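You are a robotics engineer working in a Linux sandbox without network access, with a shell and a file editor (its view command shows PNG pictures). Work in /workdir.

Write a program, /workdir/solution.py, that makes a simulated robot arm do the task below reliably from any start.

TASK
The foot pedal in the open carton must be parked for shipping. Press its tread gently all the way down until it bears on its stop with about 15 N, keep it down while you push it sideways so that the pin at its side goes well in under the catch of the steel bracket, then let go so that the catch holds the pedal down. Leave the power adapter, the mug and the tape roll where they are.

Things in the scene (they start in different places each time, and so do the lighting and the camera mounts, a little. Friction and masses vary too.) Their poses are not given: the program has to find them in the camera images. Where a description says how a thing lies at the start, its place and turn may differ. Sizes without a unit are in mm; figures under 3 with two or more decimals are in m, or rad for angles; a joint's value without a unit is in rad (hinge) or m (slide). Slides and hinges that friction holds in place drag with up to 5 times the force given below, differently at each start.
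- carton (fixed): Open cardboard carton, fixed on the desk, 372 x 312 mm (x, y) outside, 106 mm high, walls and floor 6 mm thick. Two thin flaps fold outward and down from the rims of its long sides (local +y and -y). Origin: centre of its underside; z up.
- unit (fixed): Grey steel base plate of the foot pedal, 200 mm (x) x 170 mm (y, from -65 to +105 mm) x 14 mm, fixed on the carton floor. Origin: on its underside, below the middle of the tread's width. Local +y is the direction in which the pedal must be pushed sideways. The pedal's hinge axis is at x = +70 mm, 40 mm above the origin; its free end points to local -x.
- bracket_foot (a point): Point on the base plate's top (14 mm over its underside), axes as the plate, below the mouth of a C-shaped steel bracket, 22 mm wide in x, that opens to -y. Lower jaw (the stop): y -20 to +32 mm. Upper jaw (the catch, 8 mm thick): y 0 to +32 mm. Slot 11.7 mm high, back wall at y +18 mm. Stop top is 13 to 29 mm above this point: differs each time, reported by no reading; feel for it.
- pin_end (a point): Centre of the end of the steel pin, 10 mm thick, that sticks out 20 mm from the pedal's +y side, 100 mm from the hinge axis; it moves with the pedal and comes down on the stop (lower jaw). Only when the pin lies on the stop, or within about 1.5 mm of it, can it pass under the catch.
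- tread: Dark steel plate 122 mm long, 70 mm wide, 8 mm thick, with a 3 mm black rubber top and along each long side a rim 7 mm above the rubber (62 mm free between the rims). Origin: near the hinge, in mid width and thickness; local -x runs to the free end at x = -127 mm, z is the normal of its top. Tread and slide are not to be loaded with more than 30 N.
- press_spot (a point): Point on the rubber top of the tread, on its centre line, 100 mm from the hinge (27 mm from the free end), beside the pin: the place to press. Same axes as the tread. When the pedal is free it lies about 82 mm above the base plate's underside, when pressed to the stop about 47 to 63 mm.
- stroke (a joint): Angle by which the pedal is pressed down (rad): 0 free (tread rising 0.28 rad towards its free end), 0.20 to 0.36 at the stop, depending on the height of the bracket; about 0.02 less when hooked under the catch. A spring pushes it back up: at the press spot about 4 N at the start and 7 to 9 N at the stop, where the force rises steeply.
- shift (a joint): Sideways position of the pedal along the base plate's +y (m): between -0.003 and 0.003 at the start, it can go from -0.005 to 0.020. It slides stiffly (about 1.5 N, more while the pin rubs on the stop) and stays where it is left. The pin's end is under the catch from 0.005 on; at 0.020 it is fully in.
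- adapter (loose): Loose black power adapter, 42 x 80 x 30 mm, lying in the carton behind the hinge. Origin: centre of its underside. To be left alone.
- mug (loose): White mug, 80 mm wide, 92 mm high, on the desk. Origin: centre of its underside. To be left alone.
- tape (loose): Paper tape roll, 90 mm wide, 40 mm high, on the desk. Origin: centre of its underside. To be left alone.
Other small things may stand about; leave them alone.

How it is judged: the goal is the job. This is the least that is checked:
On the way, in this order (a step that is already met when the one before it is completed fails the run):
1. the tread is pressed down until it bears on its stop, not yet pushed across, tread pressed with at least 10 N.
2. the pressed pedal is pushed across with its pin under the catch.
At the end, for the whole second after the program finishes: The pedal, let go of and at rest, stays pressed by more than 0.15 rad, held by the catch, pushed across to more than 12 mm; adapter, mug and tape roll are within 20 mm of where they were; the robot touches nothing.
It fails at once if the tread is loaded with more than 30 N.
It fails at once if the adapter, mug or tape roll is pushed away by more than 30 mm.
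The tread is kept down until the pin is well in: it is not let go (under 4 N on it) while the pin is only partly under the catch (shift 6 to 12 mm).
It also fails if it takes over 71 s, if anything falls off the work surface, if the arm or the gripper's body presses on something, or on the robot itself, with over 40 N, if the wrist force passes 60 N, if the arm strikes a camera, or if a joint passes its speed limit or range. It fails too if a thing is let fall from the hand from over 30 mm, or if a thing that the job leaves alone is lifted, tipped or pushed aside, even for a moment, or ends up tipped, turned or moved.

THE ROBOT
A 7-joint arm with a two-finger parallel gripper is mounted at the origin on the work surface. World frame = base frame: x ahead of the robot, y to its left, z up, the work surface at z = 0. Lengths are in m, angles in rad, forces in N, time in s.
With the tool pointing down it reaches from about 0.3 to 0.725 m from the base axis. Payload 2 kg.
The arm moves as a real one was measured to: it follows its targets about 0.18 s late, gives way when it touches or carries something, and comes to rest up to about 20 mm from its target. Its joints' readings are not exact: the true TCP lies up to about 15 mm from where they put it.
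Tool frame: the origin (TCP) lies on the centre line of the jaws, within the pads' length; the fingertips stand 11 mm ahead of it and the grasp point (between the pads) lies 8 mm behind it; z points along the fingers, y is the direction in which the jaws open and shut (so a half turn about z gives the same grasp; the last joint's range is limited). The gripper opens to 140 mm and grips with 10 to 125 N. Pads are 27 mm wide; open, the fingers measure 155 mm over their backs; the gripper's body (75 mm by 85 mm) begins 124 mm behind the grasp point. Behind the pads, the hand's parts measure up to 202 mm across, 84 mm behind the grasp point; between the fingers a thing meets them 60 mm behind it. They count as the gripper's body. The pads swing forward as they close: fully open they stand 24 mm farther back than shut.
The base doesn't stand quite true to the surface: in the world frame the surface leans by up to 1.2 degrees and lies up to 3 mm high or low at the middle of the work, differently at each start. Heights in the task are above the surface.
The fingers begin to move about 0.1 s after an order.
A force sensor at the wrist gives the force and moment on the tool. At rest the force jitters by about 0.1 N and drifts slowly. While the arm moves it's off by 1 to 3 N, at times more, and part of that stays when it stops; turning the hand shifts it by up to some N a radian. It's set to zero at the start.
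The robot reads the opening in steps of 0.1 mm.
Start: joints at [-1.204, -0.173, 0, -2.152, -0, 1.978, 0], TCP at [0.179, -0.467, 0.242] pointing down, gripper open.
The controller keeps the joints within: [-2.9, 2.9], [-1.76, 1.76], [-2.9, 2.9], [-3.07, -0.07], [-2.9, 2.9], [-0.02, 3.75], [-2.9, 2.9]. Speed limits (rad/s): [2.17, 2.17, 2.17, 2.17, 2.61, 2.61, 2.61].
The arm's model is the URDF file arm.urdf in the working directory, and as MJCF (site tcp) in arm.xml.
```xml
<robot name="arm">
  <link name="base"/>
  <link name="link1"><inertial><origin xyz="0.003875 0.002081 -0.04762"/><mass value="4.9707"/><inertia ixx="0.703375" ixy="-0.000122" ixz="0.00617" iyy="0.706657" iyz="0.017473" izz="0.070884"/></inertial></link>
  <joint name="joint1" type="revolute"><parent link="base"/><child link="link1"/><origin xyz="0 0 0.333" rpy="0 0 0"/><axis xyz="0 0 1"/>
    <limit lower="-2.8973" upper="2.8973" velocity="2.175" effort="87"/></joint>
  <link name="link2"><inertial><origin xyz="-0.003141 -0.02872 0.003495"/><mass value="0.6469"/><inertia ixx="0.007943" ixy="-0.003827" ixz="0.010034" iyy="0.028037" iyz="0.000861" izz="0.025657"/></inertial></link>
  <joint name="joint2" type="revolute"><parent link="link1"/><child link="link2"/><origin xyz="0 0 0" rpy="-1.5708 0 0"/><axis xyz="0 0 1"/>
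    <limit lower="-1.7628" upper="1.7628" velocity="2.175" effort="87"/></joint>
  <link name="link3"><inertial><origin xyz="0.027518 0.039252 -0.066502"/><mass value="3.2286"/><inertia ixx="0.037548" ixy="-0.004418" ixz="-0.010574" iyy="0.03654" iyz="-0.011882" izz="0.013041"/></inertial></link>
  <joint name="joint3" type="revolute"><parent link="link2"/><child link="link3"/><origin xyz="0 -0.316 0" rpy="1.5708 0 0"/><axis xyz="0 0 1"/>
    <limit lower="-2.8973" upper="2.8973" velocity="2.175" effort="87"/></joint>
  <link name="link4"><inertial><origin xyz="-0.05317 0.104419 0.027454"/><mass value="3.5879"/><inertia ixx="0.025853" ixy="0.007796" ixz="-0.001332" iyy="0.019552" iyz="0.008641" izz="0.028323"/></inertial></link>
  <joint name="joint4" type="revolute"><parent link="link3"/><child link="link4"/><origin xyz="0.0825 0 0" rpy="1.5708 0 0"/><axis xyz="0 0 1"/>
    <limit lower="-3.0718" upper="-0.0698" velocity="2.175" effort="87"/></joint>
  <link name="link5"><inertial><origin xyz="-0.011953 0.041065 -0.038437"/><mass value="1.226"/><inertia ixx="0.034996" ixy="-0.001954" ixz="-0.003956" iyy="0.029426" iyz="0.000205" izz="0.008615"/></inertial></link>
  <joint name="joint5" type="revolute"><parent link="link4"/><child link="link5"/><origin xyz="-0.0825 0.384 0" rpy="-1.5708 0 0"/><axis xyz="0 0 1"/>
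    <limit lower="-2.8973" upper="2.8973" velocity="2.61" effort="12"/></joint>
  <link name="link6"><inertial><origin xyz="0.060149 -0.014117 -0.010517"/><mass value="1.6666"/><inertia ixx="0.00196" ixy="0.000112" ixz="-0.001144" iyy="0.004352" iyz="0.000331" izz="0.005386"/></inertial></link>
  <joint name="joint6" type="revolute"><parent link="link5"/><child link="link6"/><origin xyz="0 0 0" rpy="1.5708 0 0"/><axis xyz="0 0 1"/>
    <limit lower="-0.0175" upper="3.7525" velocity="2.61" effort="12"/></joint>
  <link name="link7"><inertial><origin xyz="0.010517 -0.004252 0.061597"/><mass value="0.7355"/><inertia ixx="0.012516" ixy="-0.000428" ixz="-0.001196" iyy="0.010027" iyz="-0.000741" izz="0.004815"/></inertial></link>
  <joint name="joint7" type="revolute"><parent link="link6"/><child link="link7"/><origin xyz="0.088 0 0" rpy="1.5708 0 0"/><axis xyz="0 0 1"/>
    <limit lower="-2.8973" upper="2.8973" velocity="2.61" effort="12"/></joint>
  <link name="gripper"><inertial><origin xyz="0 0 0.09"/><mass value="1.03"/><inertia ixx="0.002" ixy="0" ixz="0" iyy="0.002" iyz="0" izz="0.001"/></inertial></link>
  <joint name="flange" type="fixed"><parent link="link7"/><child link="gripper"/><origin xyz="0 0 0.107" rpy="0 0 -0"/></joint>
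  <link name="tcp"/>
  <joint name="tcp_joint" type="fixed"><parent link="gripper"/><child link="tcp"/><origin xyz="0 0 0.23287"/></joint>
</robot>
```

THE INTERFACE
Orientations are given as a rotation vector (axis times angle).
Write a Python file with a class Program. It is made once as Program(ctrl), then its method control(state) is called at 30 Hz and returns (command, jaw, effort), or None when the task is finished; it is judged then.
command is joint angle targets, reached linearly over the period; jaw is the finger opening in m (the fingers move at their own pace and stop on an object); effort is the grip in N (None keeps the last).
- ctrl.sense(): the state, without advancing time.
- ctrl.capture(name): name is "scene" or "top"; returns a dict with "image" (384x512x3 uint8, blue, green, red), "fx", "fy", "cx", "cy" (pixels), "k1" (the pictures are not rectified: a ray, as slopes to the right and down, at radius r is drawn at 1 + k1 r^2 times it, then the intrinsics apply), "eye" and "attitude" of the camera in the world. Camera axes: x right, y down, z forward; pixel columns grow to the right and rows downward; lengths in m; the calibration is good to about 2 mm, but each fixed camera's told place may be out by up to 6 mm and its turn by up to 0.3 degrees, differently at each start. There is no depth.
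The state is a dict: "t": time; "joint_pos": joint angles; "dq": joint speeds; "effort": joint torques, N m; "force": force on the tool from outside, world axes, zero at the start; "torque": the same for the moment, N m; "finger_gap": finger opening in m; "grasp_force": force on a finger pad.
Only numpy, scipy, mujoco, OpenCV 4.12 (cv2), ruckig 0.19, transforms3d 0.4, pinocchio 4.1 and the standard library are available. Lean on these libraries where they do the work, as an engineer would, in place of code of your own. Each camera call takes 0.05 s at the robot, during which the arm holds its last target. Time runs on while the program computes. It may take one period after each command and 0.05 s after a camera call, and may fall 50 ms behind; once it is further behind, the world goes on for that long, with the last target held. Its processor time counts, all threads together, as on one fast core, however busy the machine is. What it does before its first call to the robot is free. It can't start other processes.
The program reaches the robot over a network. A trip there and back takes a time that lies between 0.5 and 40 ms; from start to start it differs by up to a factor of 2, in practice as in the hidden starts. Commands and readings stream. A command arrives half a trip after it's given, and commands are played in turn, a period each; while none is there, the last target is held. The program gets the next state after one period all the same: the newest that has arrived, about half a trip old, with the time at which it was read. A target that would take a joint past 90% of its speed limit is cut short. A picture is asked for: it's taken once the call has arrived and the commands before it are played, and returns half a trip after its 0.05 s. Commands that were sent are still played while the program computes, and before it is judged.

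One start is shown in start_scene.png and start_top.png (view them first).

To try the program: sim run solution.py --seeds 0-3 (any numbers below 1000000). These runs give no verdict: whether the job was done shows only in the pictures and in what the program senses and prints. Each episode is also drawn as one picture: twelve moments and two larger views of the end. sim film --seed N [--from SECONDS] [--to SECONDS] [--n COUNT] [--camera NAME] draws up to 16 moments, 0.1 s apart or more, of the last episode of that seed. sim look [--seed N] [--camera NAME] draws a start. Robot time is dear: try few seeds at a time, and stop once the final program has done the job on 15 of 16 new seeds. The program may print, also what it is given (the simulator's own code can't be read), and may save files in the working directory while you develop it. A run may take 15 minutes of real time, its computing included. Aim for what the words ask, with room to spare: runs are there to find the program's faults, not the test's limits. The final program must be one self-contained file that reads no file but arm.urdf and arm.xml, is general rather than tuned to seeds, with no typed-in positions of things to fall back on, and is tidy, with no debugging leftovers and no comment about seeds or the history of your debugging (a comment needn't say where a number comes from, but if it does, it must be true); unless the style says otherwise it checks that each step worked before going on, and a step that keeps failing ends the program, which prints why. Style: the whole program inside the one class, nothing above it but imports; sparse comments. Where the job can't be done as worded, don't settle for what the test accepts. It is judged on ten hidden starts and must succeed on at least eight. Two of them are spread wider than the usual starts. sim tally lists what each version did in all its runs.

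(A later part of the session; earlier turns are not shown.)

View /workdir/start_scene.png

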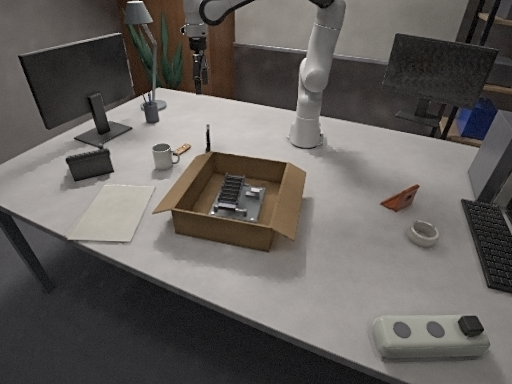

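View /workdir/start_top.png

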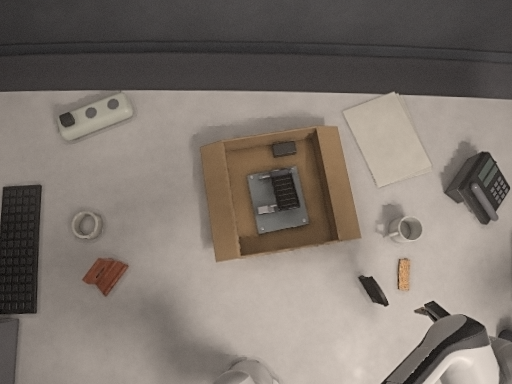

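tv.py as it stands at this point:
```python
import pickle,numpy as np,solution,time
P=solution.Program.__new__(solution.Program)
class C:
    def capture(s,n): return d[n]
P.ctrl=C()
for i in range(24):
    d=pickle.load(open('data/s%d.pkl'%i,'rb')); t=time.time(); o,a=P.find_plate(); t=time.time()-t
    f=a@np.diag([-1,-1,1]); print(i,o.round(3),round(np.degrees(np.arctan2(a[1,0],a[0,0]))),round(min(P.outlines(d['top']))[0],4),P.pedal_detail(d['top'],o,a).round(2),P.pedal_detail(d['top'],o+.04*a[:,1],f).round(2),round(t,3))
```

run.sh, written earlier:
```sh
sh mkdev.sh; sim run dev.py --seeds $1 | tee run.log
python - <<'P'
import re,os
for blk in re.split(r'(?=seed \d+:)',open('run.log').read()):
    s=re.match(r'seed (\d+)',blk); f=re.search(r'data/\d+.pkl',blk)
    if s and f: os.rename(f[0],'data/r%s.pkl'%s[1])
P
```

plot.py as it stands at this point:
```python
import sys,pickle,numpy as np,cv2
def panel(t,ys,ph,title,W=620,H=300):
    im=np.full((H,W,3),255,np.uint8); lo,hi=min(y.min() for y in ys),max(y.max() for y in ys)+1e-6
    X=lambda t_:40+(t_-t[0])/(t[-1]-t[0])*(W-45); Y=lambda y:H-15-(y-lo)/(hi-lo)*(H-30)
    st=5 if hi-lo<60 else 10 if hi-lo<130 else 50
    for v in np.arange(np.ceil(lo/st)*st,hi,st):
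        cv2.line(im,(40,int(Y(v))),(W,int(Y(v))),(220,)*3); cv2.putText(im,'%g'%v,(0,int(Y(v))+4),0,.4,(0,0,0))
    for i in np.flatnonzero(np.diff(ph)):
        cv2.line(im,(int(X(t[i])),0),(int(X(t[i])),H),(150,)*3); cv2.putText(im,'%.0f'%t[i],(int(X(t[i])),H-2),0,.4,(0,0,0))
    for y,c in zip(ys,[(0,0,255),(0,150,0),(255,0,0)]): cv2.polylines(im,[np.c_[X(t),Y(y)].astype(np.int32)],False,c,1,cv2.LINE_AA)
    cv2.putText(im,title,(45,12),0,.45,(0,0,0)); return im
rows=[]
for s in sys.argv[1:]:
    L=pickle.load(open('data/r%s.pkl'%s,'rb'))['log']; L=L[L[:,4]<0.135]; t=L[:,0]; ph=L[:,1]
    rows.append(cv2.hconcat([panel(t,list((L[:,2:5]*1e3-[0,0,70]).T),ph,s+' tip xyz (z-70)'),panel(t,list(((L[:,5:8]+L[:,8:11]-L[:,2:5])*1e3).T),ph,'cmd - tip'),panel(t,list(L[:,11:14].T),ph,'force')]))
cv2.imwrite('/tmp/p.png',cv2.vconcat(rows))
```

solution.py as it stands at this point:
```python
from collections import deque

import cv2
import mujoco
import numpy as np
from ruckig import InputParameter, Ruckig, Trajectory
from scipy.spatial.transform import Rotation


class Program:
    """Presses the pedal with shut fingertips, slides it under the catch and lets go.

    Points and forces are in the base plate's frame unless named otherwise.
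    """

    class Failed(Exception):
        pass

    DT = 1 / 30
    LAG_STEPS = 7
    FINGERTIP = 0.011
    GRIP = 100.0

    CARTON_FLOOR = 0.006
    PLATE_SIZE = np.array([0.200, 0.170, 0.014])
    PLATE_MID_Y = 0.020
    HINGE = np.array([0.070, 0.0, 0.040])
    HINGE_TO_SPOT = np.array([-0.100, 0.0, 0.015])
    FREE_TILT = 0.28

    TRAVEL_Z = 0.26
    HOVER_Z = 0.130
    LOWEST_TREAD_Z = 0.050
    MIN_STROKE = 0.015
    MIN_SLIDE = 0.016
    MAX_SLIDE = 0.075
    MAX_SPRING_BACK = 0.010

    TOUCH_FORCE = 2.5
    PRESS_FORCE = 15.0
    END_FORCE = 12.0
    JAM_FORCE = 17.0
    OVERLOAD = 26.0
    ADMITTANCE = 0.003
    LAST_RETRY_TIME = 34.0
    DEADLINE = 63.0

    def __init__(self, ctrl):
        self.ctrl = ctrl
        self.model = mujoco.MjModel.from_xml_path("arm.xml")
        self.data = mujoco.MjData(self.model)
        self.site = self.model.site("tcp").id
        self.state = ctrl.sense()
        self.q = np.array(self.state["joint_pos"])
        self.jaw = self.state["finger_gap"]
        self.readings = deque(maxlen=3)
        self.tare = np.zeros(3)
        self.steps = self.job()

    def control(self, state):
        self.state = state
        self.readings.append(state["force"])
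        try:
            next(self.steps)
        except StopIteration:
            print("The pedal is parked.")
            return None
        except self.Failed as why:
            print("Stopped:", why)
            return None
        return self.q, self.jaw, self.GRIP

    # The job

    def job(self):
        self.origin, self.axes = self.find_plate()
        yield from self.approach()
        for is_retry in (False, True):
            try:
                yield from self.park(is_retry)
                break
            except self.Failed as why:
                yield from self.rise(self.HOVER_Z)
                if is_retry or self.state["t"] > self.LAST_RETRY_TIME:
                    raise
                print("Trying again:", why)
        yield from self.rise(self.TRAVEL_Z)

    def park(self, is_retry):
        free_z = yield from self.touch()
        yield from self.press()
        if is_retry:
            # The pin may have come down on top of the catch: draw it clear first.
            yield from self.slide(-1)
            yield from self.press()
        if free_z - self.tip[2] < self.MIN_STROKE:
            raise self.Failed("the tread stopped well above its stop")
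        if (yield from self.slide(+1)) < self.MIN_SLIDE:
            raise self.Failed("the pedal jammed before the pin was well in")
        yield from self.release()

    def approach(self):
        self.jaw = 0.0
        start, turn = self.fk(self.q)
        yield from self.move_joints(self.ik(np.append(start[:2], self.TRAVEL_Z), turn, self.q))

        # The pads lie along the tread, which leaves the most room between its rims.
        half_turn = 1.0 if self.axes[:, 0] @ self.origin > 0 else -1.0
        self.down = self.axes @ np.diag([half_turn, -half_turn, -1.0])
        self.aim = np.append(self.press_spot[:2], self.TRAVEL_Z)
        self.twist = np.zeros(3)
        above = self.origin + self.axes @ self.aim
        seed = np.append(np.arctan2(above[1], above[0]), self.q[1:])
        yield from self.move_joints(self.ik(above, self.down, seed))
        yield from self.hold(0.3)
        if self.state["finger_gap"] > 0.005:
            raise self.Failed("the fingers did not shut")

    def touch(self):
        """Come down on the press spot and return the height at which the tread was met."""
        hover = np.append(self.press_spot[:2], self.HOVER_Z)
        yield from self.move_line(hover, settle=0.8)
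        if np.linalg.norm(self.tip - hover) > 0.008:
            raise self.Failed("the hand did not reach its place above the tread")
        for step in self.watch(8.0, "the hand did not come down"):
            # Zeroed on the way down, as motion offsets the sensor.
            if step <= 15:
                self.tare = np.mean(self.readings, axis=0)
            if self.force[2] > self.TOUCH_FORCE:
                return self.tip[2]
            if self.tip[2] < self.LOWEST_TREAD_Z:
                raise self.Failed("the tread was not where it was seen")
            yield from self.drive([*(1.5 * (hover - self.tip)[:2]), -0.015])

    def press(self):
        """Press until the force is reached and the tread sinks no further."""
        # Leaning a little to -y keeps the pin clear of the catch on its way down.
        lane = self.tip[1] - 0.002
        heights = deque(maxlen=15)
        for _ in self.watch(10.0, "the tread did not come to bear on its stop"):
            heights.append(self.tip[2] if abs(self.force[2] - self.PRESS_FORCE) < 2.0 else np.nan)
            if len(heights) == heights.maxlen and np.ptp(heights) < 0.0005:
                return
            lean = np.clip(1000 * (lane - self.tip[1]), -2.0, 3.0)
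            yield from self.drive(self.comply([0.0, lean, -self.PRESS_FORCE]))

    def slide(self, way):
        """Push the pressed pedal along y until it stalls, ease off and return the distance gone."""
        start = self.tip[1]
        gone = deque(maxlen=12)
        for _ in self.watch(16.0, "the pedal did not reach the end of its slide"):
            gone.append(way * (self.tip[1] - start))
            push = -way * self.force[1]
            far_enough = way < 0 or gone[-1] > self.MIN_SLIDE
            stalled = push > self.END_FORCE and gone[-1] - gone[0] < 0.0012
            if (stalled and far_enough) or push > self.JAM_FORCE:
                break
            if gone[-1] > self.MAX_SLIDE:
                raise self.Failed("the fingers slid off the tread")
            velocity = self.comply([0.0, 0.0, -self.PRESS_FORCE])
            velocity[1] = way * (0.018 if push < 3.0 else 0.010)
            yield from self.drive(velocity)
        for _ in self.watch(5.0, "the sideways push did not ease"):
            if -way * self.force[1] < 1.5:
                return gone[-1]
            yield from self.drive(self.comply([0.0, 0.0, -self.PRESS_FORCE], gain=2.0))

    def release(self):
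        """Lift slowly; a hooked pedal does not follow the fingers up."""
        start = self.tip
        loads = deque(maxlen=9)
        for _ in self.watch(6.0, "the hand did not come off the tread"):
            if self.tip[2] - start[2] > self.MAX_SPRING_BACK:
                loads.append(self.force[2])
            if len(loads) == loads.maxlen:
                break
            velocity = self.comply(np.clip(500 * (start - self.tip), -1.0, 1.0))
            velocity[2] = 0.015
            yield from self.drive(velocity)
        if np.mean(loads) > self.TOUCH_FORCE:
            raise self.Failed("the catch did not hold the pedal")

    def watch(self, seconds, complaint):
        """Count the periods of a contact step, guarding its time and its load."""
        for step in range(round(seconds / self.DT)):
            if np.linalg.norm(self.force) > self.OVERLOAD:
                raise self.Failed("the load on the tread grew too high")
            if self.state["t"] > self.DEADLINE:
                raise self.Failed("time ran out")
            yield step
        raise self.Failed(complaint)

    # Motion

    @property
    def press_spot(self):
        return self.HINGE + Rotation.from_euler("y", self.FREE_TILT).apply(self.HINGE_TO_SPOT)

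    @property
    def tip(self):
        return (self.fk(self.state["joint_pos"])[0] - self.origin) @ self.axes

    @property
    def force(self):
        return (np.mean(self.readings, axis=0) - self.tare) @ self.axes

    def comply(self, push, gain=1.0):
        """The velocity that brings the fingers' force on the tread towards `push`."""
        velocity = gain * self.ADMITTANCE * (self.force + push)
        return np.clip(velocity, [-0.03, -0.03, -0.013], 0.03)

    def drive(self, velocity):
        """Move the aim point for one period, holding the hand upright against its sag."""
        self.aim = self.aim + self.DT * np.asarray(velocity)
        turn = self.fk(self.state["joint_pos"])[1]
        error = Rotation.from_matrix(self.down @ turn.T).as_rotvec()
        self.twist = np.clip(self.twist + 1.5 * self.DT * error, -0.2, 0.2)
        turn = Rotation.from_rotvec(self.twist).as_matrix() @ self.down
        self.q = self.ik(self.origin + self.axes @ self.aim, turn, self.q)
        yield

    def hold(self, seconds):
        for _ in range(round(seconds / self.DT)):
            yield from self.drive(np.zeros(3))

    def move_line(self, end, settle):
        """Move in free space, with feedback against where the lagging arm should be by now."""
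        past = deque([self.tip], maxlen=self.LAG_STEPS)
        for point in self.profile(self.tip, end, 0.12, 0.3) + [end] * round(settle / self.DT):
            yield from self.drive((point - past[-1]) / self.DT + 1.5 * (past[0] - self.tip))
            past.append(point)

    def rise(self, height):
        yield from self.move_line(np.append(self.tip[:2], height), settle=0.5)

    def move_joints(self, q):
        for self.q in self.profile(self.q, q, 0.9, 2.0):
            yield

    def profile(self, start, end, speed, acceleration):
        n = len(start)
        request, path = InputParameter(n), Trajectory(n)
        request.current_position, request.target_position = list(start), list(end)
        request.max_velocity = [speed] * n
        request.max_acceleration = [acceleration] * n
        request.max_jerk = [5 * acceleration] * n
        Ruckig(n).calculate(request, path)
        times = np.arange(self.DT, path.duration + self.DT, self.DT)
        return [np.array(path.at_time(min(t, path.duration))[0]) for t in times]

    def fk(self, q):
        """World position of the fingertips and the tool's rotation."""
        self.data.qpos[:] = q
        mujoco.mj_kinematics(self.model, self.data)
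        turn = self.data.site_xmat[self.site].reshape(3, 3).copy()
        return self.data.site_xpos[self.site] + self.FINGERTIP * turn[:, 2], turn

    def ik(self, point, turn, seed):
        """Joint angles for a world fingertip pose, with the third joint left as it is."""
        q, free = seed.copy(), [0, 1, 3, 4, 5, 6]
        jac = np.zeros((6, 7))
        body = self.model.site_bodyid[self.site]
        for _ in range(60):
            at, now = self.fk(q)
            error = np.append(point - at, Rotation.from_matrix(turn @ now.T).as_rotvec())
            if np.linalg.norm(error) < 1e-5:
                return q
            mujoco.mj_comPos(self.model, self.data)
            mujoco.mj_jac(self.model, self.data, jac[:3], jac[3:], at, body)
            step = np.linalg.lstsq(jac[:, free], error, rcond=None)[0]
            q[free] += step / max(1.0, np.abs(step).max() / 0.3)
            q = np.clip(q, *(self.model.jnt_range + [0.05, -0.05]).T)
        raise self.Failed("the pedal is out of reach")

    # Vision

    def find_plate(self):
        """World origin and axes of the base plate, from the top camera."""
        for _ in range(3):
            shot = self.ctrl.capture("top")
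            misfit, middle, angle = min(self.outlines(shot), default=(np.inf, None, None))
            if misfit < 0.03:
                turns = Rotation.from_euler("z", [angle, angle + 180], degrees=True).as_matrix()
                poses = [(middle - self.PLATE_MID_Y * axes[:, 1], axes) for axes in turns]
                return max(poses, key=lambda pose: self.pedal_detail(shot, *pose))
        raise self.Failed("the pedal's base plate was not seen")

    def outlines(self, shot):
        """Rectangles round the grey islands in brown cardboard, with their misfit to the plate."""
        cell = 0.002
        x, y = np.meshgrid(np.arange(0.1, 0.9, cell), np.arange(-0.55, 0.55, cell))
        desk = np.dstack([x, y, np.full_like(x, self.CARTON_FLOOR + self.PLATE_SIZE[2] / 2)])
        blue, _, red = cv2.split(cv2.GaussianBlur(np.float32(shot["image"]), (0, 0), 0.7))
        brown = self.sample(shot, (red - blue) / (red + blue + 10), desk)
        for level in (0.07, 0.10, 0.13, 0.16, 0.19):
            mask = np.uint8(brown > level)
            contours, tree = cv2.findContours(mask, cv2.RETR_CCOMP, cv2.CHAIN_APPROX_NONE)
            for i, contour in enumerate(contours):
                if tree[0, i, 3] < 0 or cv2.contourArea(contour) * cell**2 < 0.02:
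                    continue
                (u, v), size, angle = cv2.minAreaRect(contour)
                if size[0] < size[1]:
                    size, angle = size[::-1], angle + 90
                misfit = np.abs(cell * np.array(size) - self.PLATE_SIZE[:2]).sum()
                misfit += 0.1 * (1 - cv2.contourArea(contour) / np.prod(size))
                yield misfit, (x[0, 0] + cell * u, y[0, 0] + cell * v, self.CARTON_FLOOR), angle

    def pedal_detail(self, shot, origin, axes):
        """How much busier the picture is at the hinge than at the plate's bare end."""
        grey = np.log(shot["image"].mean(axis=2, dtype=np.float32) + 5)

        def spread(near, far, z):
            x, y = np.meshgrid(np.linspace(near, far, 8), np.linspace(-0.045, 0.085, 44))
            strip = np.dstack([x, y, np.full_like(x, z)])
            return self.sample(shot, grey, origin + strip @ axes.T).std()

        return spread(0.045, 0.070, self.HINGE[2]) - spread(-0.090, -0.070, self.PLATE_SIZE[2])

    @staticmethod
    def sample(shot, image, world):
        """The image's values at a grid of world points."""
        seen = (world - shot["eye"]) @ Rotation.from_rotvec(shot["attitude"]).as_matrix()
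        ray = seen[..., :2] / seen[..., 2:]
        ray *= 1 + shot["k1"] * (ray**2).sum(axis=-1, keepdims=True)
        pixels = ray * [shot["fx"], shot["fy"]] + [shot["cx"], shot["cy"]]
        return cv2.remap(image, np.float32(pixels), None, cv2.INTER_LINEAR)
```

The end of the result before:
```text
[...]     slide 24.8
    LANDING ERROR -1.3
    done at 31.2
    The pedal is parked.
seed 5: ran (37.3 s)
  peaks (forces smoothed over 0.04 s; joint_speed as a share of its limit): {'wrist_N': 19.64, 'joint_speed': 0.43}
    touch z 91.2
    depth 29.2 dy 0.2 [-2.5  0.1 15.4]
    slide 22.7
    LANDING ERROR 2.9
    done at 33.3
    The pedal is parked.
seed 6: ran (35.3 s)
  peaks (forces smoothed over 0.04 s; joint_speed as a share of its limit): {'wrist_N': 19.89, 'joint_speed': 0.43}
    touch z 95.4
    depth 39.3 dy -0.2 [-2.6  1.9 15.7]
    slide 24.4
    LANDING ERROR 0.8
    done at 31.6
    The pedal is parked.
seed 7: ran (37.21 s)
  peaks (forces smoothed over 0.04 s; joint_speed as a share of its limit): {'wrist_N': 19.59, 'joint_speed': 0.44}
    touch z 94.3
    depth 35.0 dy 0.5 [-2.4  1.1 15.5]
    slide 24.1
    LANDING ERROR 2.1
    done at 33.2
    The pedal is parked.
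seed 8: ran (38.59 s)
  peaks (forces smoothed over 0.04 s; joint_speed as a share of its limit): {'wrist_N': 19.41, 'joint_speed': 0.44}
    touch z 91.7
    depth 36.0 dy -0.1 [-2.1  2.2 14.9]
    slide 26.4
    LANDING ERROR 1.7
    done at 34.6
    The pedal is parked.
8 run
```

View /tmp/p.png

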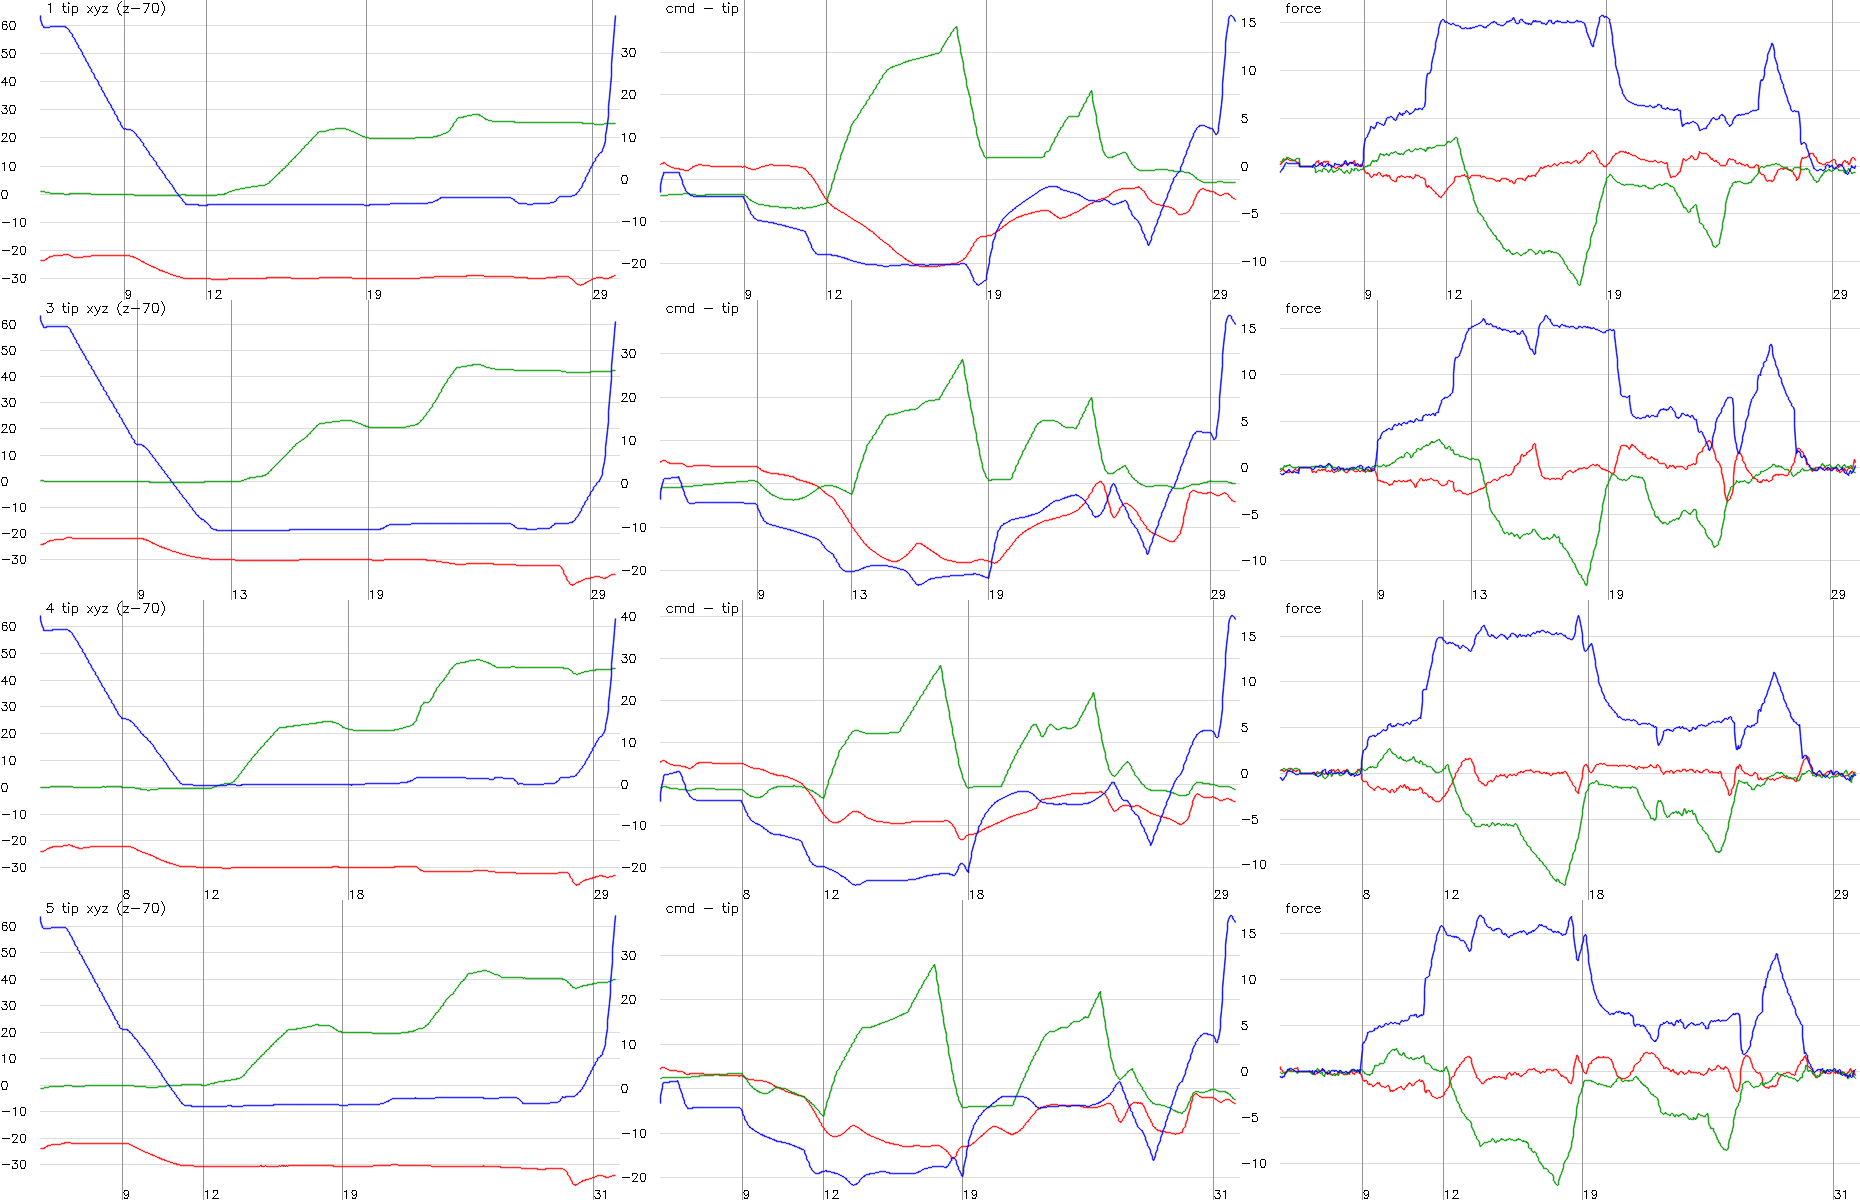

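```bash
cd /workdir; cat > ends.py <<'E'
import sys,pickle,numpy as np,cv2,solution
S=solution.Program.sample; ims=[]
for s in sys.argv[1:]:
    d=pickle.load(open('data/r%s.pkl'%s,'rb')); pair=[]
    for sh,z in((d['shots'][0][1],.075),(d['extra'][-1][2],.058)):
        x,y=np.meshgrid(np.arange(-.075,.035,.0005),np.arange(-.06,.11,.0005))
        im=S(sh,sh['image'],d['origin']+np.dstack([x,y,x*0+z])@d['axes'].T); im=np.clip(255*(im/170)**.8,0,255).astype(np.uint8)
        for yy,c in((-35,(0,0,255)),(35,(0,0,255)),(-15,(0,255,0)),(55,(0,255,0))): cv2.line(im,(170,2*(yy+60)),(220,2*(yy+60)),c)
        pair.append(im)
    im=cv2.hconcat(pair); cv2.putText(im,s,(3,18),0,.6,(0,255,255)); ims.append(im)
while len(ims)%4: ims.append(ims[0]*0)
cv2.imwrite('/tmp/e.png',cv2.vconcat([cv2.hconcat(ims[i:i+4]) for i in range(0,len(ims),4)]))
E
python ends.py 1 2 3 4 5 6 7 8
python - <<'E'
import re
s=open('solution.py').read()
a=s.index('    def pedal_detail'); b=s.index('    @staticmethod\n    def sample')
s=s[:a]+'''    def pedal_detail(self, shot, origin, axes):
        """Edge strength where the hinge would lie, over that at the plate's bare end."""
        grey = np.log(shot["image"].mean(axis=2, dtype=np.float32) + 5)
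        edges = np.hypot(cv2.Sobel(grey, -1, 1, 0), cv2.Sobel(grey, -1, 0, 1))

        def strength(near, far, z):
            x, y = np.meshgrid(np.linspace(near, far, 12), np.linspace(-0.040, 0.080, 44))
            strip = np.dstack([x, y, np.full_like(x, z)])
            return self.sample(shot, edges, origin + strip @ axes.T).mean()

        return strength(0.062, 0.080, self.HINGE[2]) / strength(-0.088, -0.070, self.PLATE_SIZE[2])

'''+s[b:]
open('solution.py','w').write(s)
E
python tv.py
```

View /tmp/e.png

```text
0 [ 0.631 -0.017  0.006] -8 0.0067 16.75 0.08 0.051
1 [0.49  0.18  0.006] 33 0.0075 18.62 0.06 0.054
2 [ 0.451 -0.131  0.006] -49 0.006 10.45 0.1 0.049
3 [ 0.445 -0.044  0.006] -7 0.0043 6.09 0.31 0.052
4 [ 0.557 -0.076  0.006] -29 0.0059 16.34 0.09 0.039
5 [0.455 0.049 0.006] -17 0.008 11.54 0.08 0.053
6 [ 0.489 -0.065  0.006] -5 0.0066 8.71 0.14 0.057
7 [0.597 0.076 0.006] -9 0.0079 5.87 0.28 0.06
8 [0.593 0.058 0.006] 15 0.0049 11.45 0.09 0.057
9 [ 0.641 -0.063  0.006] 30 0.0064 14.74 0.11 0.058
10 [ 0.553 -0.029  0.006] -25 0.0053 9.64 0.07 0.058
11 [ 0.6   -0.083  0.006] -35 0.0071 15.16 0.08 0.056
12 [0.512 0.004 0.006] -12 0.0065 4.09 0.24 0.052
13 [0.601 0.12  0.006] -10 0.0089 13.67 0.08 0.053
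14 [ 0.522 -0.161  0.006] 27 0.0031 3.41 0.29 0.054
15 [0.512 0.122 0.006] -26 0.004 3.92 0.31 0.054
16 [ 0.602 -0.019  0.006] -21 0.0058 14.95 0.25 0.054
17 [0.544 0.006 0.006] -4 0.0087 9.16 0.1 0.058
18 [0.585 0.045 0.006] -22 0.0068 12.24 0.11 0.058
19 [0.52  0.117 0.006] -13 0.007 7.04 0.34 0.059
20 [ 0.631 -0.13   0.006] -18 0.0074 10.07 0.12 0.058
21 [ 0.579 -0.052  0.006] -18 0.0055 4.5 0.34 0.064
22 [ 0.623 -0.062  0.006] 17 0.0054 3.49 0.29 0.051
23 [0.617 0.073 0.006] 0 0.0038 3.44 0.34 0.057
```

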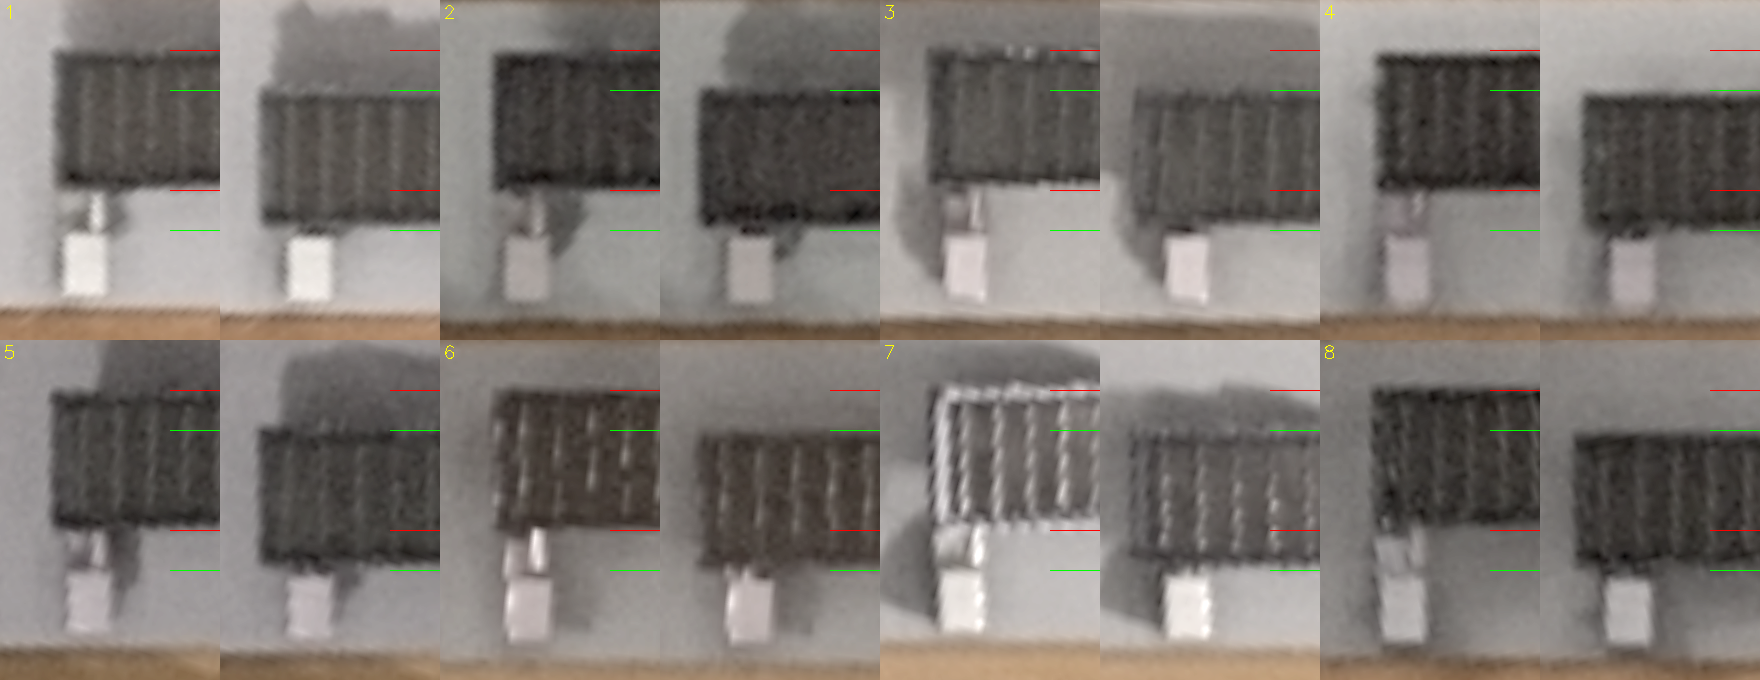

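```bash
cd /workdir; sed -i 's/^PROBE=True/PROBE=False/' devtail.py; cp devtail.py devtail0.py
t(){ cp devtail0.py devtail.py; cat >> devtail.py; sh run.sh $1 | grep -v -e drawn -e data/ -e printed; }
off(){ t $1 <<E
    @property
    def press_spot(s): return Base.press_spot.fget(s)+[$2,$3,0]
E
}
echo +y; off 3 0 0.030; echo -y; off 8 0 -0.032; echo +x; off 5 0.022 0; echo -x; off 6 -0.022 0
echo catch; t 4 <<E
    def park(s,r):
        if not r:
            z=yield from s.touch(); y=s.tip[1]
            while s.tip[1]-y<0.011:
                yield from s.drive([0,0.008,np.clip(1.0*(z-0.003-s.tip[2])+0.0,-.01,.01)])
            while s.force[1]<-1: yield from s.drive([0,-.01,0])
            yield from s.rise(s.HOVER_Z)
            s.LAST_RETRY_TIME=60; s.DEADLINE=70
        yield from Base.park(s,r)
E
cp devtail0.py devtail.py; python plot.py 3 8 5 4; python ends.py 3 8 5 6 4
```

View /tmp/p.png

View /tmp/e.png

```text
+y
seed 3: ran (27.57 s)
  peaks (forces smoothed over 0.04 s; joint_speed as a share of its limit): {'wrist_N': 19.56, 'joint_speed': 0.43}
    touch z 91.7
    depth 33.1 dy 0.3 [-2.9  1.1 15.4]
    slide 23.2
    done at 23.8
    The pedal is parked.
1 run
-y
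seed 8: ran (31.06 s)
  peaks (forces smoothed over 0.04 s; joint_speed as a share of its limit): {'wrist_N': 19.81, 'joint_speed': 0.44}
    touch z 99.0
    depth 37.5 dy -0.5 [-2.2  2.  15.2]
    slide 27.1
    done at 27.2
    The pedal is parked.
1 run
+x
seed 5: ran (28.4 s)
  peaks (forces smoothed over 0.04 s; joint_speed as a share of its limit): {'wrist_N': 19.45, 'joint_speed': 0.43}
    touch z 86.1
    depth 24.5 dy 0.3 [-2.5  0.4 15.7]
    slide 22.0
    done at 24.5
    The pedal is parked.
1 run
-x
seed 6: ran (28.37 s)
  peaks (forces smoothed over 0.04 s; joint_speed as a share of its limit): {'wrist_N': 19.8, 'joint_speed': 0.43}
    touch z 95.5
    depth 43.8 dy -0.7 [-2.7  1.5 15.4]
    slide 25.1
    done at 24.7
    The pedal is parked.
1 run
catch
seed 4: ran (37.9 s)
  peaks (forces smoothed over 0.04 s; joint_speed as a share of its limit): {'wrist_N': 20.03, 'joint_speed': 0.44}
    touch z 95.6
    touch z 95.6
    depth 24.8 dy -0.5 [-2.2  0.7 14.6]
    slide 21.2
    done at 34.2
    The pedal is parked.
1 run
```

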